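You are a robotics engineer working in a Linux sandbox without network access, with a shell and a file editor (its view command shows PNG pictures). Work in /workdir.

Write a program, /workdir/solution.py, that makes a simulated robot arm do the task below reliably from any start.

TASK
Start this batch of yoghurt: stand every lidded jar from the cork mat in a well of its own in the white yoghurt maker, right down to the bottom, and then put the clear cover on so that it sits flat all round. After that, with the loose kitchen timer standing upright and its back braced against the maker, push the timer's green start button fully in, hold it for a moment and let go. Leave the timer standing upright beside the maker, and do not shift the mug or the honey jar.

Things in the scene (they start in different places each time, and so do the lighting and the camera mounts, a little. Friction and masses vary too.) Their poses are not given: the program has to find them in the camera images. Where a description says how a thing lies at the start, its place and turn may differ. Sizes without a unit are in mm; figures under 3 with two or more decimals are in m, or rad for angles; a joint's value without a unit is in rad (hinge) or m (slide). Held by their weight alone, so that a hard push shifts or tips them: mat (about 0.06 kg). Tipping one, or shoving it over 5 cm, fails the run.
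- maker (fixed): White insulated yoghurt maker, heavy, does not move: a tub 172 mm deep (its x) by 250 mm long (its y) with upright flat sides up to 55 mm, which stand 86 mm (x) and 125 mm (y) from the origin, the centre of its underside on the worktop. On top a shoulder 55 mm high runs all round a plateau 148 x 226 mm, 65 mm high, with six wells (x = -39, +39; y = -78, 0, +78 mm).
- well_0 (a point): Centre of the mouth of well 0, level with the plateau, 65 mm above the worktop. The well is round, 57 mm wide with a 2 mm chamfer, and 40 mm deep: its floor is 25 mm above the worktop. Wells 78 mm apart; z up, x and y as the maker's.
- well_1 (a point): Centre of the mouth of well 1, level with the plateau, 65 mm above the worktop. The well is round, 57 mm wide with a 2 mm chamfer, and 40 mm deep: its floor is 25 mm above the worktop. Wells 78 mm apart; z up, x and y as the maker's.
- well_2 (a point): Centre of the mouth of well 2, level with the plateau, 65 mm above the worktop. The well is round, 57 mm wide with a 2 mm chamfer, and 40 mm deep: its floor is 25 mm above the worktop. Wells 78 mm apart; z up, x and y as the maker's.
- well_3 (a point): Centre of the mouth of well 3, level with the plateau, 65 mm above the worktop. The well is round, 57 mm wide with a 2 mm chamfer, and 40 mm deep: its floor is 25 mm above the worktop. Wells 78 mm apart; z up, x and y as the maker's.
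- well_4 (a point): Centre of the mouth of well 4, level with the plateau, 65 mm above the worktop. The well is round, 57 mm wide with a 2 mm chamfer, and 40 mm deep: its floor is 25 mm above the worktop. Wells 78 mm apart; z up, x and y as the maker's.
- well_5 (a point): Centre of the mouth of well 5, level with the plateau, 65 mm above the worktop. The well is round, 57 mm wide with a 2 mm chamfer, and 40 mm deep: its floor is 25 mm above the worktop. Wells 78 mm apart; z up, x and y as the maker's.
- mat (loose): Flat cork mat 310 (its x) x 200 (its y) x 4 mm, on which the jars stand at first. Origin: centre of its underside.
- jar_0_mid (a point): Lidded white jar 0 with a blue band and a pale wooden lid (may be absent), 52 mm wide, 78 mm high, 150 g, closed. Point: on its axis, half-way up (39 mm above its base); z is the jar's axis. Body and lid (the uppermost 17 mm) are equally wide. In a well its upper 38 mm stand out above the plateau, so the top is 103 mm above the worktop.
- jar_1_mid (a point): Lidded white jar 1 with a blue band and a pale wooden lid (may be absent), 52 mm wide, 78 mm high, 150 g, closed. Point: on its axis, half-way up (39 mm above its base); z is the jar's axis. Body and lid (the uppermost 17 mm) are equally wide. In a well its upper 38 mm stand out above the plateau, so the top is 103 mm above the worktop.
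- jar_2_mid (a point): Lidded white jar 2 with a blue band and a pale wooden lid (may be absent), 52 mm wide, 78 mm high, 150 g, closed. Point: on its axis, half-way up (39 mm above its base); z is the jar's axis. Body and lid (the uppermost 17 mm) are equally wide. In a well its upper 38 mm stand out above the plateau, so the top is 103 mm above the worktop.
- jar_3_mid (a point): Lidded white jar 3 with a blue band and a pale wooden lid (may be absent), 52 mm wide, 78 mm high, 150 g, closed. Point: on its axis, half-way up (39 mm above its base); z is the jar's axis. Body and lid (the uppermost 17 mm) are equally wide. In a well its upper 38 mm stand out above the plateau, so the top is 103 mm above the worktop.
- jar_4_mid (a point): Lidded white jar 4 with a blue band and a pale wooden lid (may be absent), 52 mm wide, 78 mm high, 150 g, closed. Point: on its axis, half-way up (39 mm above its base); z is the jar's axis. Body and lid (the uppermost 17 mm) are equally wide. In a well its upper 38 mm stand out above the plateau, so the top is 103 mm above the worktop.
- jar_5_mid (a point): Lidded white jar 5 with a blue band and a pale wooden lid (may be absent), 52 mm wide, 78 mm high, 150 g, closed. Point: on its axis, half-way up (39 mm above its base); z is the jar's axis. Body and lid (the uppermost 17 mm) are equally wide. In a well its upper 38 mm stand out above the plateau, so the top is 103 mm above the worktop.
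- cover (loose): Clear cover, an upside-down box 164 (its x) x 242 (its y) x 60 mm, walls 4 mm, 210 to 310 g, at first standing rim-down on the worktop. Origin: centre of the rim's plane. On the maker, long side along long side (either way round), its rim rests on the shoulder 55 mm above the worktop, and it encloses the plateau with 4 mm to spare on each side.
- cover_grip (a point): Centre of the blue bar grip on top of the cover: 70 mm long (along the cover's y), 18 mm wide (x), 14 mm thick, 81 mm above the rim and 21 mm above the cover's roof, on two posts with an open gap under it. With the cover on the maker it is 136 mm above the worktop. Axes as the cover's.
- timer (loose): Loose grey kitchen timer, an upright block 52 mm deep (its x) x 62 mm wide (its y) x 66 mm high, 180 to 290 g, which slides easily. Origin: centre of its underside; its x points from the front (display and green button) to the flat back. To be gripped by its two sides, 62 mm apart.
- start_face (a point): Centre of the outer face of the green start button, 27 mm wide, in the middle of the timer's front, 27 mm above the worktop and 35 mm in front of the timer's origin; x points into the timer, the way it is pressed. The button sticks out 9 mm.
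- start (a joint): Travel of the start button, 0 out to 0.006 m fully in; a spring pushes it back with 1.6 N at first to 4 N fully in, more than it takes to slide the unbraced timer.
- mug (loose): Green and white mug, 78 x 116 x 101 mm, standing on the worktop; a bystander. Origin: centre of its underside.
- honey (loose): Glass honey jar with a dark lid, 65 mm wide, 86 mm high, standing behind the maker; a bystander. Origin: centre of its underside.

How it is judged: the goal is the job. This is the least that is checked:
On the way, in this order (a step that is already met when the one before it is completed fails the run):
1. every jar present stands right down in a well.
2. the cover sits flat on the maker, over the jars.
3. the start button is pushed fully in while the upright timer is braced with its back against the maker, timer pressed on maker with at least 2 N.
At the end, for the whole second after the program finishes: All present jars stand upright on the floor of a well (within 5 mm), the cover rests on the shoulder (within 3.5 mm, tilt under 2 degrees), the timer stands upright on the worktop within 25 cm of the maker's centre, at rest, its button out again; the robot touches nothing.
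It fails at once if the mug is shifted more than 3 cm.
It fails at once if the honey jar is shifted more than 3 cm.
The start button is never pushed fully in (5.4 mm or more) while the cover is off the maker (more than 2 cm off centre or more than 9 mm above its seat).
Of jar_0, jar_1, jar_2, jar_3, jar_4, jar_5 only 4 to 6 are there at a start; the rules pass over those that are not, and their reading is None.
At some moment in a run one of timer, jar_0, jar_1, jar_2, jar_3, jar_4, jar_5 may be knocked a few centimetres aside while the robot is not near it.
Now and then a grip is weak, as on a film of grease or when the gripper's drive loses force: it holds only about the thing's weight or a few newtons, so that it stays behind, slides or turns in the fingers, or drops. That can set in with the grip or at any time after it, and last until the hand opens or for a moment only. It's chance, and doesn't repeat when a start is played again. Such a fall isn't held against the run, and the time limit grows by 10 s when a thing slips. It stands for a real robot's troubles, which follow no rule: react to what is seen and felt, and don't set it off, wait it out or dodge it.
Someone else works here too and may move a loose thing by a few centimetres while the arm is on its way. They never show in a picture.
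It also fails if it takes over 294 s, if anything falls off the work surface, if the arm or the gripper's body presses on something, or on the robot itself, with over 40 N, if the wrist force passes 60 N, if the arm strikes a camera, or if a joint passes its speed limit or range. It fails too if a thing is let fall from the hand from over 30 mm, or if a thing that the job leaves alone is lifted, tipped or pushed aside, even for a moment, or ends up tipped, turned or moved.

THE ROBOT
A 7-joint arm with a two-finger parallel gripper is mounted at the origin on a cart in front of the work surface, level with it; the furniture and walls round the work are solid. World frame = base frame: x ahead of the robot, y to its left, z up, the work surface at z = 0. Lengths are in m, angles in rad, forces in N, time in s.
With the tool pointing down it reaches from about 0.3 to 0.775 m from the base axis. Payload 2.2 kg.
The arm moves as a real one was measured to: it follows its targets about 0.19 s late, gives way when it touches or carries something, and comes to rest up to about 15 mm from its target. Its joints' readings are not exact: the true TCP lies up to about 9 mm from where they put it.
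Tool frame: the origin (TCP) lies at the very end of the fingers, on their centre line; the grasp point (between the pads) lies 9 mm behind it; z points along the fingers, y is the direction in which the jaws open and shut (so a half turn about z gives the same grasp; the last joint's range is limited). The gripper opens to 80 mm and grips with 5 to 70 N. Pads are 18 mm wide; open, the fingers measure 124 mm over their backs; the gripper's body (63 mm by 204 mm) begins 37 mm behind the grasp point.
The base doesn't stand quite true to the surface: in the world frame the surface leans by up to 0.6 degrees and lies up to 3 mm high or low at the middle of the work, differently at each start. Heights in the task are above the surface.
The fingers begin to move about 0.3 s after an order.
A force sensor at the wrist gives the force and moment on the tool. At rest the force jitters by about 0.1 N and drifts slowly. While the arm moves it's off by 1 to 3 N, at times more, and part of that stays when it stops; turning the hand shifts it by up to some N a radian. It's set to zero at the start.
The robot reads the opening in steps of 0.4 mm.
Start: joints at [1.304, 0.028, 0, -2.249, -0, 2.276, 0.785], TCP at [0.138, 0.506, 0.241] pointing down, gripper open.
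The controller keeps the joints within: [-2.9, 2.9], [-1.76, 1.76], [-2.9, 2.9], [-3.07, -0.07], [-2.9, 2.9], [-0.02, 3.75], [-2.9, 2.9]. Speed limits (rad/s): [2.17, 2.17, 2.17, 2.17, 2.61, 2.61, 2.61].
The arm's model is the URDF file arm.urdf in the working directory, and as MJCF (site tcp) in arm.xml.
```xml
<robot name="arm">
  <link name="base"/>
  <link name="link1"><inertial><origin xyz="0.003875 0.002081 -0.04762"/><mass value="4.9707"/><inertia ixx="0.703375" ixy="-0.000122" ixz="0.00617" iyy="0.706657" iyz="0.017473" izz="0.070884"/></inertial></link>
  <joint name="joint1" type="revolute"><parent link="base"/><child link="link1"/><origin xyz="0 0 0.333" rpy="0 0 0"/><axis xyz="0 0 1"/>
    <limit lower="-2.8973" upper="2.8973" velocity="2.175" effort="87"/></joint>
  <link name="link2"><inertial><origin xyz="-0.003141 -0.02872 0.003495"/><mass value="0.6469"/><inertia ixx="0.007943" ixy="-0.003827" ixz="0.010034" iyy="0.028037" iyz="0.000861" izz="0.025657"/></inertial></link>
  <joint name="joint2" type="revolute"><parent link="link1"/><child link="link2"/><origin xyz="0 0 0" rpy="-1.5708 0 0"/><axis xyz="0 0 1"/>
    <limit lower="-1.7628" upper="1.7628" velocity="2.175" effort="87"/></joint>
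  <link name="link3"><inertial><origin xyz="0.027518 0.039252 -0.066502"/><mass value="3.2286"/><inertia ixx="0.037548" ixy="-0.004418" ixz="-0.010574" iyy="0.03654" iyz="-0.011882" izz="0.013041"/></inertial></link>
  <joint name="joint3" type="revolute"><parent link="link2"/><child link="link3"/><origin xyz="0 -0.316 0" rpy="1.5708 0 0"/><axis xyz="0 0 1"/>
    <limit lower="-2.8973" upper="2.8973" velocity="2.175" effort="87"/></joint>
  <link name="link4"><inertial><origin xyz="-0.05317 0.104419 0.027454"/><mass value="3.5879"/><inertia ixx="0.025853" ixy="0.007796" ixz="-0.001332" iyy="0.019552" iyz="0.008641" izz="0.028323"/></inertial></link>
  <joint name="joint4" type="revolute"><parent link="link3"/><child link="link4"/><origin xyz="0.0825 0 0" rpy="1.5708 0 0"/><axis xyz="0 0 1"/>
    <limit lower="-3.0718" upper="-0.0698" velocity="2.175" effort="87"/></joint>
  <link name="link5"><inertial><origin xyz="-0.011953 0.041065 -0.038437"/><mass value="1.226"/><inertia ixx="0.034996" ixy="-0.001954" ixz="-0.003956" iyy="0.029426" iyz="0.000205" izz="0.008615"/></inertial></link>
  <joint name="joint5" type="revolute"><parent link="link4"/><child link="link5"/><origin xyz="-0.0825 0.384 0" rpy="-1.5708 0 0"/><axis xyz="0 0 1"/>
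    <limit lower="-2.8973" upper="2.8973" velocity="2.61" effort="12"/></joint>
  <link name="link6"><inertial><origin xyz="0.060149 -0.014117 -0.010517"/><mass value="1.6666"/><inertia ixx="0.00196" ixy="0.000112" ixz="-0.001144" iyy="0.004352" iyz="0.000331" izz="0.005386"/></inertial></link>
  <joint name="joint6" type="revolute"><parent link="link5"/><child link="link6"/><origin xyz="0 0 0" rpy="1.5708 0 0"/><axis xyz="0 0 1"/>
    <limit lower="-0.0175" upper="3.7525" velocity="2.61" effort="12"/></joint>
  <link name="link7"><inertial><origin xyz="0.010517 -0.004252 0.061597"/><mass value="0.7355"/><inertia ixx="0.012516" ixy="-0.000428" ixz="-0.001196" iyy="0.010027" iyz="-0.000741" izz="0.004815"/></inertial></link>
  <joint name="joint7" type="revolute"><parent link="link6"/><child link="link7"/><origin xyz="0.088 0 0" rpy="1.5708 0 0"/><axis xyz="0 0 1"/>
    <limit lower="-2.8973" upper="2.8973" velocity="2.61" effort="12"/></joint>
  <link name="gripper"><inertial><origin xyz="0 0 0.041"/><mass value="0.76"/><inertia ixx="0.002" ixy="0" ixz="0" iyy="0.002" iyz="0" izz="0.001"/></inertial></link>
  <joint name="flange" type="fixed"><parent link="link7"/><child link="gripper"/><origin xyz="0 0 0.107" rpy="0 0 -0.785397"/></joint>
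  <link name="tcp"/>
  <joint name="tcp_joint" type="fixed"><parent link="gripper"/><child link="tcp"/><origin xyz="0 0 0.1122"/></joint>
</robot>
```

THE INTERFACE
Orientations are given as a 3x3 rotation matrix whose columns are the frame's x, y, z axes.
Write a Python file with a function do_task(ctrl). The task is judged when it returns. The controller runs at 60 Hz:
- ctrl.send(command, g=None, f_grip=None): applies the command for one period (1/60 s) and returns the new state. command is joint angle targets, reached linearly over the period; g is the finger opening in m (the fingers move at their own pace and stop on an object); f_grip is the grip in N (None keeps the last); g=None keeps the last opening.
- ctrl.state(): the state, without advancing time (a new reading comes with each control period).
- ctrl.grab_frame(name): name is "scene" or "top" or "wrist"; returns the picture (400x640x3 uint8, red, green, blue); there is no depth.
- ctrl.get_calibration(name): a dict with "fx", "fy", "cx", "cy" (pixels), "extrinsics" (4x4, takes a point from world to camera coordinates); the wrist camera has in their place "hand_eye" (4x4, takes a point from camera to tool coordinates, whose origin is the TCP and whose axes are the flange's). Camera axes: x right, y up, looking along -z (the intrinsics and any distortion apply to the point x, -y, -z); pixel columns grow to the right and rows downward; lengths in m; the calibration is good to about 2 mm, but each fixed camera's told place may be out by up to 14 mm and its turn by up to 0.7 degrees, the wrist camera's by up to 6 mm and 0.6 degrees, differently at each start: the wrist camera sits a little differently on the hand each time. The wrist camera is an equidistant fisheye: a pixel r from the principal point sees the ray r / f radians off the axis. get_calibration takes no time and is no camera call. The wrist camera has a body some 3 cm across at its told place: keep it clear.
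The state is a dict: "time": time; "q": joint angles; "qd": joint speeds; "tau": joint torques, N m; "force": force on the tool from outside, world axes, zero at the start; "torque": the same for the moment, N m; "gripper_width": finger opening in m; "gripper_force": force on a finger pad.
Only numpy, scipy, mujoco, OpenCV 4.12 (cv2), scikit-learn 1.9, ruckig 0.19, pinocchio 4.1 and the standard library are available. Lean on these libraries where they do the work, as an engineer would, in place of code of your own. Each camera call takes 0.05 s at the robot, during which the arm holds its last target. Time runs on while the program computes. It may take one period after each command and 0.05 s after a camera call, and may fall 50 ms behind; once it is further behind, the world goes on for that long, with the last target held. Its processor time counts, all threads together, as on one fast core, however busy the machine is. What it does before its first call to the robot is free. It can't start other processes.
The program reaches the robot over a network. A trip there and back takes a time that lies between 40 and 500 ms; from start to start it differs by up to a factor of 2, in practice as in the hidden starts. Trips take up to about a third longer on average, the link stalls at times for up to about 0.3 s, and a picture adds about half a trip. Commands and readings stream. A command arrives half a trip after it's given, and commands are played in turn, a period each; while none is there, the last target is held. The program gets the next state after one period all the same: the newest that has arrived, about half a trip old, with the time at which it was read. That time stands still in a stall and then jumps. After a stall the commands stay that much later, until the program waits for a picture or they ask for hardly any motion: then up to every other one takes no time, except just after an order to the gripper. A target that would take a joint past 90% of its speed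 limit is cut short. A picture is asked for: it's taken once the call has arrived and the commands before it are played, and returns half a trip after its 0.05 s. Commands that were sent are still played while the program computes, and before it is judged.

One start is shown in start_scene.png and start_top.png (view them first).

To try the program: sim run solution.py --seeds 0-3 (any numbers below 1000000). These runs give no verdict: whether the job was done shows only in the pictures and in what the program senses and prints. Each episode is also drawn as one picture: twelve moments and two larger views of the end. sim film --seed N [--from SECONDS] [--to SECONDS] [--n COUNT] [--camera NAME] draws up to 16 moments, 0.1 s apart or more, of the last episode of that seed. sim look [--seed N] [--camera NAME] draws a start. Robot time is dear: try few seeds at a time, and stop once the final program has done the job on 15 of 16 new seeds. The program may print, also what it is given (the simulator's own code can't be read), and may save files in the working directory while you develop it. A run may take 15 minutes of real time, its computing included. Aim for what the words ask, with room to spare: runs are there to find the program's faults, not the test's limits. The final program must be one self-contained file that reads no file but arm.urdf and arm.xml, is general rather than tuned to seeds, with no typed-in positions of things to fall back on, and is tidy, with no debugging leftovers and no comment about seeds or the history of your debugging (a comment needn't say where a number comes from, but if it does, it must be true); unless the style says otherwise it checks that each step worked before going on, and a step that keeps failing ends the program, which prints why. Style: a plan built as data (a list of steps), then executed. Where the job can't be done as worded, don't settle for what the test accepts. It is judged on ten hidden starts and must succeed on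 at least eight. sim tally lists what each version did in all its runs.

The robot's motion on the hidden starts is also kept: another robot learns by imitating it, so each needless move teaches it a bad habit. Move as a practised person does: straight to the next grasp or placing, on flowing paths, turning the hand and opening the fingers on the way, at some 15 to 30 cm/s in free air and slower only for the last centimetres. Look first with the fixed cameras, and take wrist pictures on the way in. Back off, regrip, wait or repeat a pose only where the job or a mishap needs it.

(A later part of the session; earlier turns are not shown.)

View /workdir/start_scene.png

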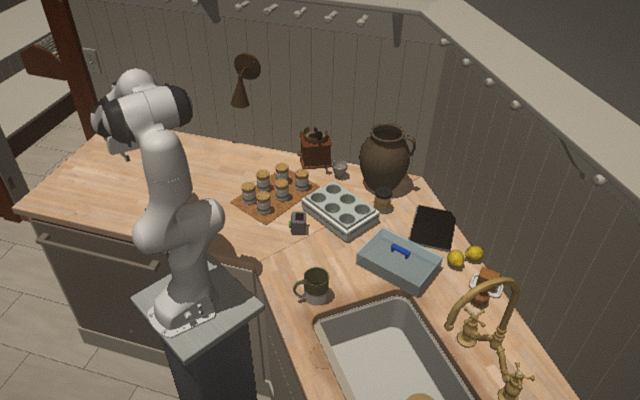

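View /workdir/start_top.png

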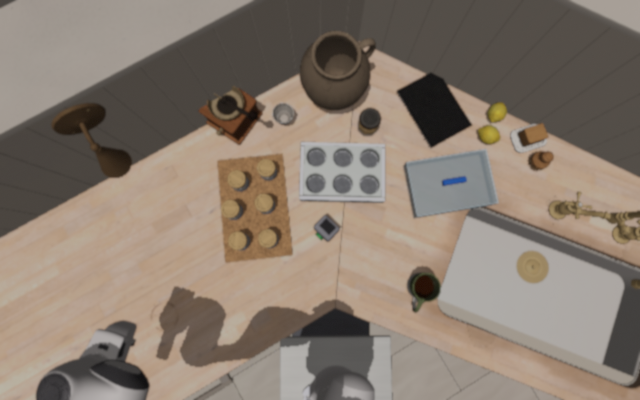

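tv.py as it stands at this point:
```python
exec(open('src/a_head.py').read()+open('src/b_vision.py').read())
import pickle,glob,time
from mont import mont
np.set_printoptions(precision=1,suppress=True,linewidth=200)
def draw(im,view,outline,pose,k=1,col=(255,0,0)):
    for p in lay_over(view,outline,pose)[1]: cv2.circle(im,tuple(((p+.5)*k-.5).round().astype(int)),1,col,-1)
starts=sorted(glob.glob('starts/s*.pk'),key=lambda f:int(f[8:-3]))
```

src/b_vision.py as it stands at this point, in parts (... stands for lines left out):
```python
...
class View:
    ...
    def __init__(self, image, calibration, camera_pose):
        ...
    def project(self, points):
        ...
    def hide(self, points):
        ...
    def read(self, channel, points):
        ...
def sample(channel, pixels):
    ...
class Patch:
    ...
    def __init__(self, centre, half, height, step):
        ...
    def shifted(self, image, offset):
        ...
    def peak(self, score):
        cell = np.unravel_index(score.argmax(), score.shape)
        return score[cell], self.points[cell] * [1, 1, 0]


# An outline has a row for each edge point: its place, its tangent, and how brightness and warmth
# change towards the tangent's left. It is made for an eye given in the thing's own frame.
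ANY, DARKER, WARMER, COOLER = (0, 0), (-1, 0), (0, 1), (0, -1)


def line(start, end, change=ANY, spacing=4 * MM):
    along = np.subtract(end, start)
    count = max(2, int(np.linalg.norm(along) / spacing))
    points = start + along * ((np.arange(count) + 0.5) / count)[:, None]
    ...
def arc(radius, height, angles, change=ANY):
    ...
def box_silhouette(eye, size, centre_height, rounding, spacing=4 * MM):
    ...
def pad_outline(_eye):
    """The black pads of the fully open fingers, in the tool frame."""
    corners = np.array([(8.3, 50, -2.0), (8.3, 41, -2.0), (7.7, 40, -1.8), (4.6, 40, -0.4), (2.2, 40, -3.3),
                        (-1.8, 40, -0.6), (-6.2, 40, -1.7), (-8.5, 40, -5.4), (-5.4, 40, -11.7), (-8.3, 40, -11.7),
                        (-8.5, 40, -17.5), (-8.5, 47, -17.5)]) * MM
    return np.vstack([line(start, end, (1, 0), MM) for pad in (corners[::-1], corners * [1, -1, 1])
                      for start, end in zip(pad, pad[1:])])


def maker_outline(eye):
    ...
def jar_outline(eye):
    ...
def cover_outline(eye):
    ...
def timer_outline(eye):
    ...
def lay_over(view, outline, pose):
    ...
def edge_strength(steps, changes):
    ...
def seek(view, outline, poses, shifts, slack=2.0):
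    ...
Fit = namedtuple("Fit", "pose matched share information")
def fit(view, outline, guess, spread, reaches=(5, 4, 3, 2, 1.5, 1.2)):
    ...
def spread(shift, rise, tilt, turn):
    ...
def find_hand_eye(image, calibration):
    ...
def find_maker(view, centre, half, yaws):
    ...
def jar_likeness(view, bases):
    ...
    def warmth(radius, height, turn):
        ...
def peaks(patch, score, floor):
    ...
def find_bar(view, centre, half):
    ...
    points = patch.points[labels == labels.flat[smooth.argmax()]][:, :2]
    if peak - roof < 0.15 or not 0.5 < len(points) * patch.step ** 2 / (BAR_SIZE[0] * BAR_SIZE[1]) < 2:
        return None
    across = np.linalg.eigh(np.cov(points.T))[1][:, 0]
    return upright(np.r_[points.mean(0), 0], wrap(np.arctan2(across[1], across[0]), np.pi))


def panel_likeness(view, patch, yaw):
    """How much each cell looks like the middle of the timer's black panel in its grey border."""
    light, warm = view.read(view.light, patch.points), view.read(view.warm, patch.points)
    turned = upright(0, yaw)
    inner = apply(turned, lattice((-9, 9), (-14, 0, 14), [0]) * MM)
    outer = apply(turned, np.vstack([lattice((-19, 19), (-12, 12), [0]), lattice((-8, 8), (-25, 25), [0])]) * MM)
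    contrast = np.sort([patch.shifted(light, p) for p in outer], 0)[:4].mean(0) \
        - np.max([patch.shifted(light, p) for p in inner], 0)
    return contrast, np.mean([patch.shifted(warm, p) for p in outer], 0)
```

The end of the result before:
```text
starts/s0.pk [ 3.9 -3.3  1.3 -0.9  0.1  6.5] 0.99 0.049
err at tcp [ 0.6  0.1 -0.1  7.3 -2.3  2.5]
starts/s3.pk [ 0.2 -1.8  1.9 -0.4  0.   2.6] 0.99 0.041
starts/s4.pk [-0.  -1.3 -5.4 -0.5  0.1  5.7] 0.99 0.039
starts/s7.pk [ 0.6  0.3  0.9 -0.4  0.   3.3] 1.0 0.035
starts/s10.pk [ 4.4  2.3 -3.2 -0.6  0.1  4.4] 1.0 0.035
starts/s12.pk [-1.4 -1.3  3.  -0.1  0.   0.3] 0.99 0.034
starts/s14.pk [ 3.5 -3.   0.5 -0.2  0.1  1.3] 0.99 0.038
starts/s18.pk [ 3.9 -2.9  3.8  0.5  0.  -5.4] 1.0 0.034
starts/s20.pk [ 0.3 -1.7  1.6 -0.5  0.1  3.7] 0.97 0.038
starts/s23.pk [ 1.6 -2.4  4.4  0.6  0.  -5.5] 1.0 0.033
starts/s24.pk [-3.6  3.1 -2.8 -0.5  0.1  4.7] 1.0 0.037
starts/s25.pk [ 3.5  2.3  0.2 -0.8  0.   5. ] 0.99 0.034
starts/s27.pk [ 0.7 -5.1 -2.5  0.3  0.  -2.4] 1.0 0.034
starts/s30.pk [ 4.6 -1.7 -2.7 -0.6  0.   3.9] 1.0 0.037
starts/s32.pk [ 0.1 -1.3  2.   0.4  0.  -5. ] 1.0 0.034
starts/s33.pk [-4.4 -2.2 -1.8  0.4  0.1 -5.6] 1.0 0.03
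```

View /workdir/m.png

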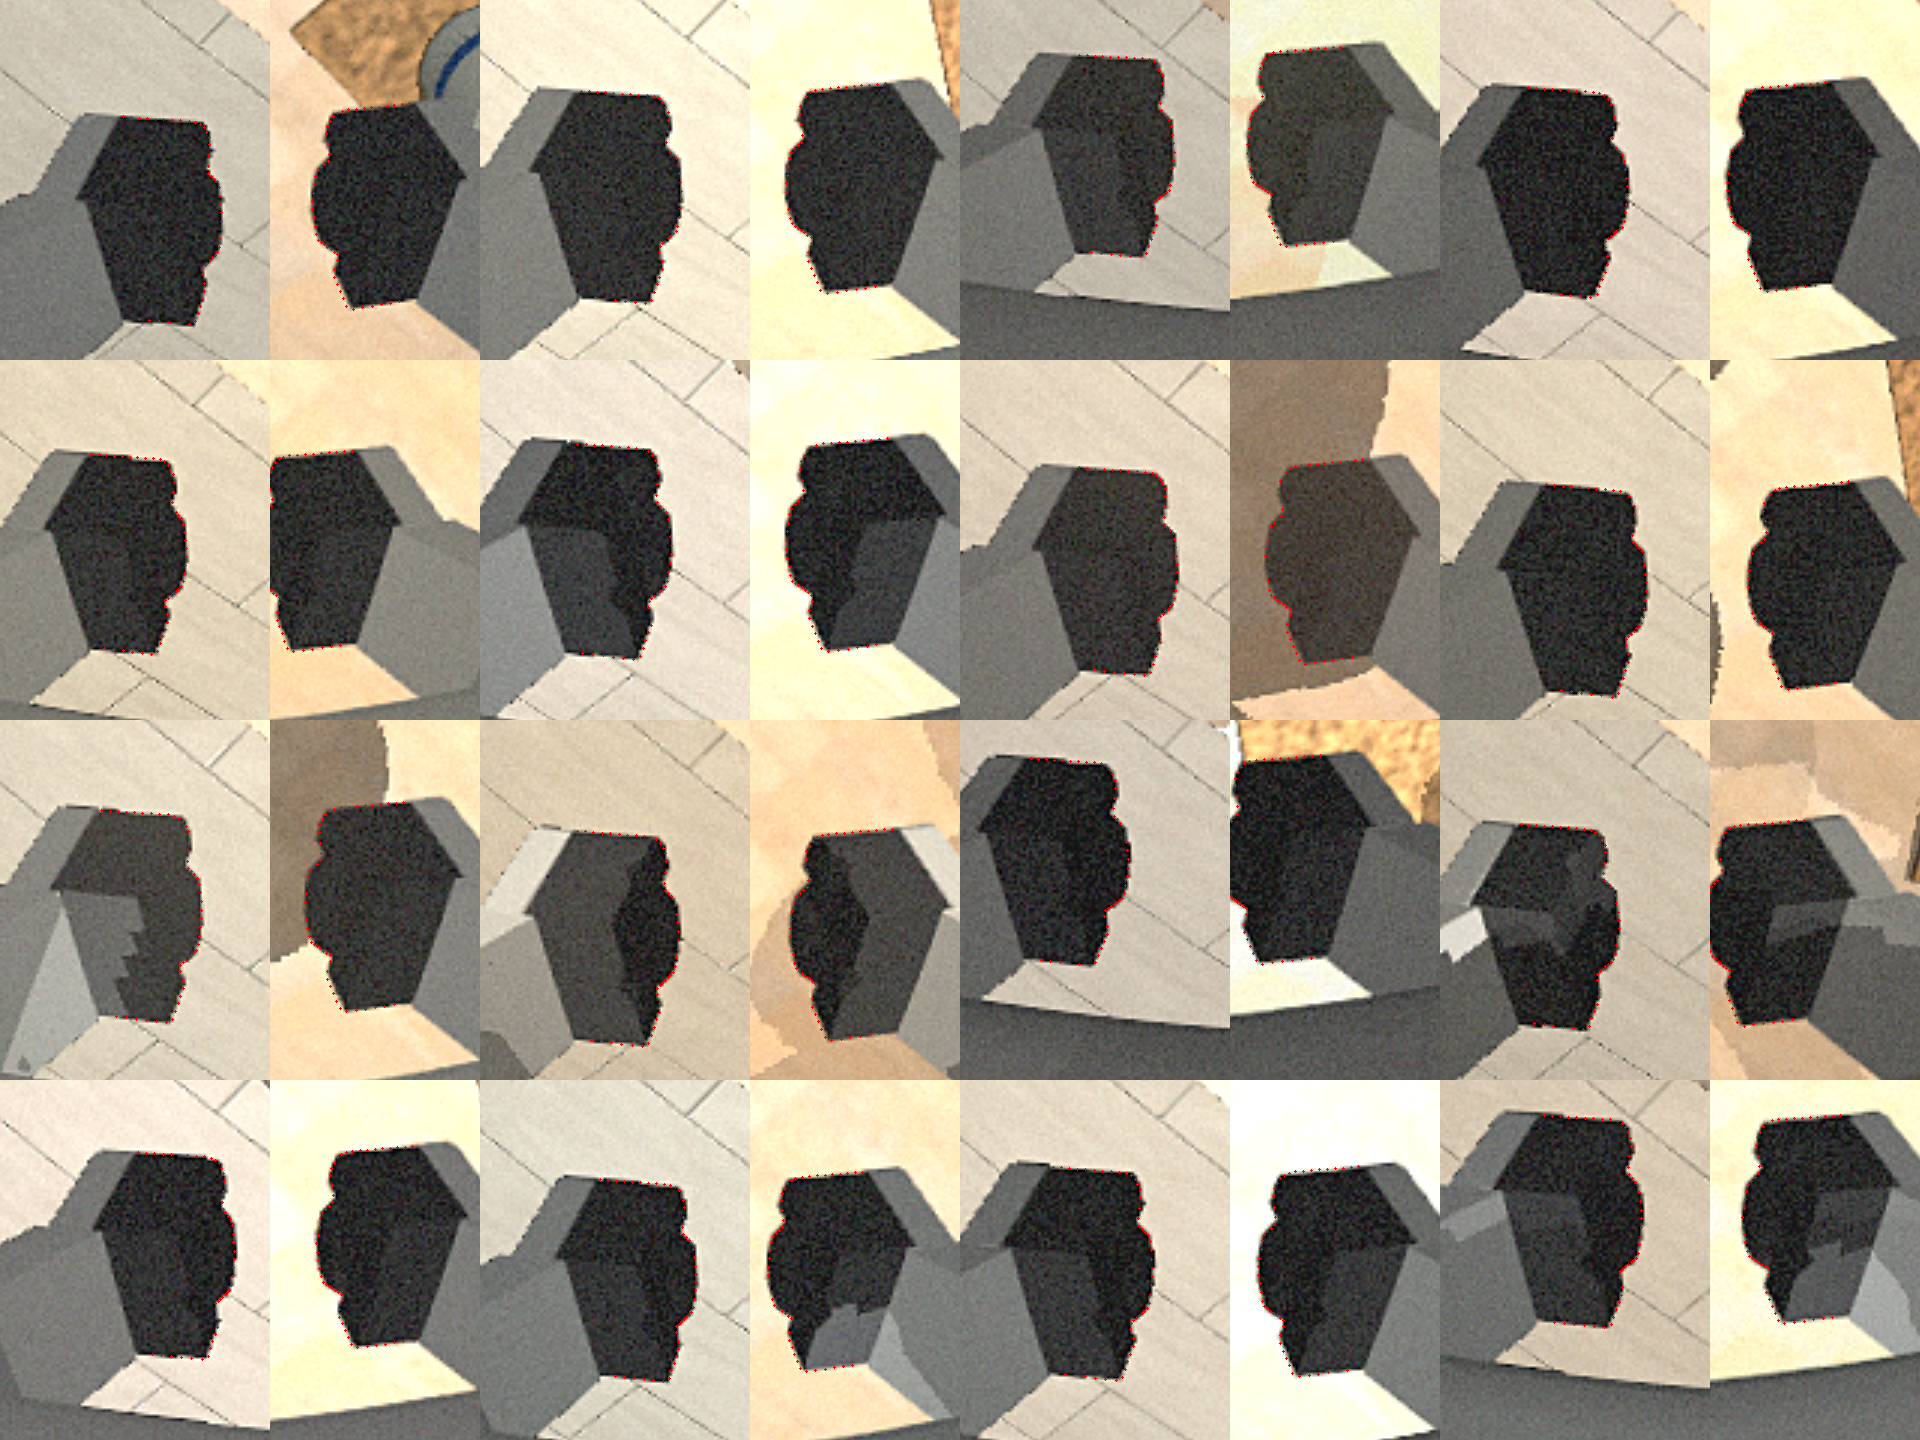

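```bash
cd /workdir; python - <<'E'
s=open('src/b_vision.py').read()
a=s.index("    corners = np.array([(8.3");b=s.index("    return np.vstack([line(start, end, (1, 0)")
s=s[:a]+'''    corners = np.array([(7.7, 50, -2.0), (7.7, 41, -2.0), (7.1, 40, -1.8), (4.0, 40, -0.4), (1.6, 40, -3.3),
                        (-2.4, 40, -0.6), (-6.8, 40, -1.7), (-9.1, 40, -5.4), (-6.0, 40, -11.7), (-8.9, 40, -11.7),
                        (-9.1, 40, -17.5), (-9.1, 47, -17.5)]) * MM
'''+s[b:]
s=s.replace("(1, 0), MM)","LIGHTER, MM)").replace("ANY, DARKER, WARMER, COOLER = (0, 0), (-1, 0), (0, 1), (0, -1)","ANY, LIGHTER, DARKER, WARMER, COOLER = (0, 0), (1, 0), (-1, 0), (0, 1), (0, -1)")
s=s[:s.index("def panel_likeness")]
s+='''def find_panel(view, patch, allowed):
    """The timer, by the black panel in its grey top; which way round it stands is left open."""
    light, warm = view.read(view.light, patch.points), view.read(view.warm, patch.points)
    inner = lattice((-8, 8), (-13, 0, 13), [0]) * MM
    border = np.vstack([lattice((-19, 19), (-12, 12), [0]), lattice((-8, 8), (-25, 25), [0])]) * MM
    found = []
    for yaw in around(24)[:12]:
        turned = upright(0, yaw)
        sides = [patch.shifted(light, a) + patch.shifted(light, b)
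                 for a, b in apply(turned, border[[0, 1, 2, 3, 4, 6, 5, 7]]).reshape(4, 2, 3)]
        contrast = np.min(sides, 0) / 2 - np.max([patch.shifted(light, p) for p in apply(turned, inner)], 0)
        found.append((*patch.peak(np.where(allowed, contrast, -1)), yaw))
    return max(found, key=lambda item: item[0])


def button_greenness(view, pose):
    points = apply(pose, BUTTON + lattice((1 * MM, 4 * MM), span(8 * MM, 4 * MM), (0, 8 * MM)))
    behind = apply(pose, BUTTON * [-1, 1, 1] + lattice((-1 * MM, -4 * MM), span(8 * MM, 4 * MM), (0, 8 * MM)))
    return view.read(view.green, points[None]).mean() - view.read(view.green, behind[None]).mean()
'''
open('src/b_vision.py','w').write(s)
E
cat > t2.py <<'E'
from tv import *
ims=[];hs=[]
for f in starts:
    o=pickle.load(open(f,'rb'));t=time.time();T=[]
    top,sc=[View(o[n],o['cal'][n],np.linalg.inv(o['cal'][n]['extrinsics'])) for n in('top','scene')]
    M=find_maker(top,(.55,0),.33,span(87*DEG,3*DEG));M2=find_maker(sc,M[:3,3],.17,heading(M)+span(3*DEG,3*DEG))
    gap=M2[:3,3]-M[:3,3];top.eye+=gap/2;sc.eye-=gap/2;M[:3,3]+=gap/2;T.append(time.time()-t)
    P=Patch((.5,.25),.3,.004,.004)
    a=jar_likeness(top,P.points);b=jar_likeness(sc,P.points)
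    st=np.minimum(a[0],a[1]);ss=np.minimum(b[0],2*b[2]);
    ss=cv2.dilate(ss,np.ones((3,3)))
    score=st+.5*np.clip(ss,0,.4)
    J=peaks(P,score,.08);T.append(time.time()-t)
    idx=[np.unravel_index(np.linalg.norm(P.points-j,axis=-1).argmin(),st.shape) for j in J]
    C=find_bar(top,(.5,0),.55);T.append(time.time()-t)
    Pt=Patch(M[:3,3]-[.08,0,0],.3,.066,.003);loc=apply(np.linalg.inv(M),Pt.points)
    L=top.read(top.light,Pt.points);ring=np.sort([Pt.shifted(L,p) for p in circle(.055,0,around(8))],0)[3]
    al=(loc[...,0]<.09)&((abs(loc[...,:2])>MAKER_SIZE[:2]/2+.015).any(-1))&(ring>np.percentile(L,75)-.6)
    s,p,y=find_panel(top,Pt,al);s2=find_panel(top,Pt,al&(np.linalg.norm(Pt.points-p,axis=-1)>.09))[0]
    H=[]
    for yy in around(24):
        g=upright(p-.004*np.array([np.cos(yy),np.sin(yy),0]),yy);e1,g=seek(top,timer_outline,[g],lattice(span(.003,.003),span(.003,.003),[0]),1.5)
        H.append((e1+.0,button_greenness(top,g),button_greenness(sc,g),yy,g))
    T.append(time.time()-t)
    h=max(H,key=lambda h:h[0]+h[1]+.3*h[2])
    print(f,'maker',M[:3,3]*1000,round(heading(M)/DEG,1),round(heading(M2)/DEG,1),gap*1000,'jars',[(int(st[i]*100),int(ss[i]*100)) for i in idx[:8]],'panel %.2f %.2f'%(s,s2),int(y/DEG),int(h[3]/DEG),np.array(h[:3])*100,np.array(T)*1000)
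    im=cv2.resize(o['top'],None,fx=1.5,fy=1.5)
    for j,i in zip(J,idx):
        if score[i]>.15:
            for q in top.project(circle(.026,.078,around(16))+j): cv2.circle(im,tuple((q*1.5).astype(int)),1,(255,0,0),-1)
    draw(im,top,cover_outline,C,1.5);draw(im,top,timer_outline,h[4],1.5);cv2.circle(im,tuple((top.project(apply(h[4],BUTTON*[1.6,1,1]))*1.5).astype(int)),2,(0,255,0),-1)
    ims.append(im[120:480,270:750])
    Pc=Patch((.55,0),.5,0,.005);Hm=np.zeros(Pc.points.shape[:2],np.float32)
    lv=[np.percentile(v.read(v.light,Pt.points),75) for v in(top,sc)]
    for z in np.arange(.09,.31,.02):
        d=[v.read(v.light,Pc.points+z*UP)-l for v,l in zip((top,sc),lv)];Hm[(np.maximum(*d)<-.4)&(d[0]+d[1]<-1.1)]=z
    hs.append(cv2.applyColorMap(cv2.resize((Hm[::-1,::-1]*800).astype('uint8'),(400,400),interpolation=0),cv2.COLORMAP_JET)[:,:,::-1])
mont(ims,cols=4);mont(hs,'m2.png',cols=4)
E
python t2.py
```

View /workdir/m.png

View /workdir/m2.png

```text
starts/s0.pk maker [664.5 -35.3  -0. ] -10.9 -11.1 [0.2 8.2 0. ] jars [(28, 15), (30, -2), (27, 0), (21, 12), (16, 20), (19, -1)] panel 0.62 0.18 14 14 [29.1 20.1 39.6] [ 95.6 154.1 184.1 309.8]
starts/s3.pk maker [598.7 -33.   -0. ] 1.7 1.7 [-9.4 11.9 -0. ] jars [(24, 18), (7, 37), (25, -30), (13, -3), (-1, 20)] panel 0.34 0.08 105 285 [28.1 30.8 -3.5] [ 86.9 143.2 162.9 284.7]
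starts/s4.pk maker [627.7 -75.7  -0. ] -9.2 -9.0 [0.4 5.5 0. ] jars [(8, 23), (4, 26), (-1, 26), (0, 24), (-3, 25), (-5, 27), (-1, 20)] panel 0.62 0.11 45 45 [26.2 23.7 53.4] [ 86.2 144.9 165.7 287.3]
starts/s7.pk maker [536.1  93.   -0. ] -5.4 -5.7 [-12.5   2.8   0. ] jars [(30, 19), (37, -1), (25, 12), (24, 15), (11, 28), (2, 22)] panel 0.37 0.35 119 119 [28.3 19.3 48.8] [ 88.4 147.1 169.7 295.6]
starts/s10.pk maker [613.8 -49.1  -0. ] -8.0 -7.8 [24.7 14.  -0. ] jars [(26, 18), (23, 22), (21, 21), (15, 23), (21, -26), (0, 23)] panel 0.29 0.03 29 29 [25.6 26.1 50.2] [ 82.3 141.7 161.9 281.3]
starts/s12.pk maker [602.3 -51.6  -0. ] -7.4 -7.7 [  5.5 -15.    0. ] jars [(21, 18), (22, 5), (18, 3), (-1, 33), (13, 2), (4, 14), (6, 4)] panel 0.38 0.02 75 255 [26.3 17.5 -6.5] [ 77.8 134.8 157.2 273.4]
starts/s14.pk maker [604.   -2.1  -0. ] 7.7 7.9 [ 6.5 16.2  0. ] jars [(28, 21), (27, 20), (21, 27), (34, -1), (0, 35), (-5, 38)] panel 0.50 0.12 90 270 [28.2 33.   0.5] [ 77.3 134.3 154.9 267.2]
starts/s18.pk maker [530.1  22.1  -0. ] -9.0 -10.5 [15.  -7.4  0. ] jars [(28, 18), (28, 16), (33, 0), (18, 20), (0, 32), (0, 19)] panel 0.48 0.15 75 75 [29.4 20.6 16.9] [ 79.9 127.8 150.7 255.3]
starts/s20.pk maker [623.8 -59.7   0. ] 1.1 0.4 [26.1 12.3  0. ] jars [(34, 33), (29, 34), (24, 34), (17, 31), (0, 19), (1, 13)] panel 0.45 0.10 14 14 [27.4 31.  71. ] [ 64.8 107.1 128.  209. ]
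starts/s23.pk maker [672.5 -63.   -0. ] -10.2 -8.5 [ 9.8 17.7  0. ] jars [(19, 28), (17, 30), (27, -18), (11, 26), (24, -25), (21, -39)] panel 0.63 0.13 0 0 [28.3 31.2 51.1] [ 54.7  99.2 115.9 197.2]
starts/s24.pk maker [610.4  69.2  -0. ] 0.4 0.3 [ -7.4 -14.    0. ] jars [(1, 39), (0, 37), (1, 31), (-1, 33), (10, 4), (-1, 22), (0, 18)] panel 0.33 0.12 0 14 [24.4 14.7 50.9] [ 69.1 122.8 141.1 248.6]
starts/s25.pk maker [636.5 -16.3  -0. ] -2.2 -4.3 [  7.1 -20.    0. ] jars [(20, 37), (16, 34), (12, 36), (8, 38), (0, 17), (1, 14), (-7, 32)] panel 0.46 0.09 59 45 [23.4 19.1 64.6] [ 76.3 133.9 159.1 248.6]
starts/s27.pk maker [557.4  41.7  -0. ] -3.2 -3.4 [-0.6 12.2  0. ] jars [(29, 39), (31, 27), (24, 33), (20, 36), (22, -2), (3, 20), (-1, 21), (1, 15)] panel 0.34 0.04 119 90 [26.  12.6 53.3] [ 57.3 103.  123.  211.5]
starts/s30.pk maker [614.4 -58.5  -0. ] 1.6 1.4 [22.  -3.3 -0. ] jars [(26, 40), (26, 34), (26, 34), (20, 33), (0, 23), (-1, 23), (-3, 24)] panel 0.48 0.14 165 344 [29.3 14.6 55.3] [ 73.5 116.  133.5 223.8]
starts/s32.pk maker [561.5  32.3  -0. ] -3.8 -3.7 [-17.3 -34.9   0. ] jars [(19, 9), (13, 18), (2, 30), (4, 25), (13, 2), (-5, 36), (0, 17), (-4, 26)] panel 0.42 0.08 105 105 [24.  16.5 43. ] [ 58.5 102.4 119.5 211.6]
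starts/s33.pk maker [640.6   6.   -0. ] -6.8 -5.2 [  3.3 -18.7   0. ] jars [(33, 28), (21, 29), (16, 28), (22, 12), (26, -11), (4, 23), (4, 14), (-2, 27)] panel 0.61 0.17 75 75 [25.9 30.1 49.7] [ 53.7  99.5 117.9 198.5]
```

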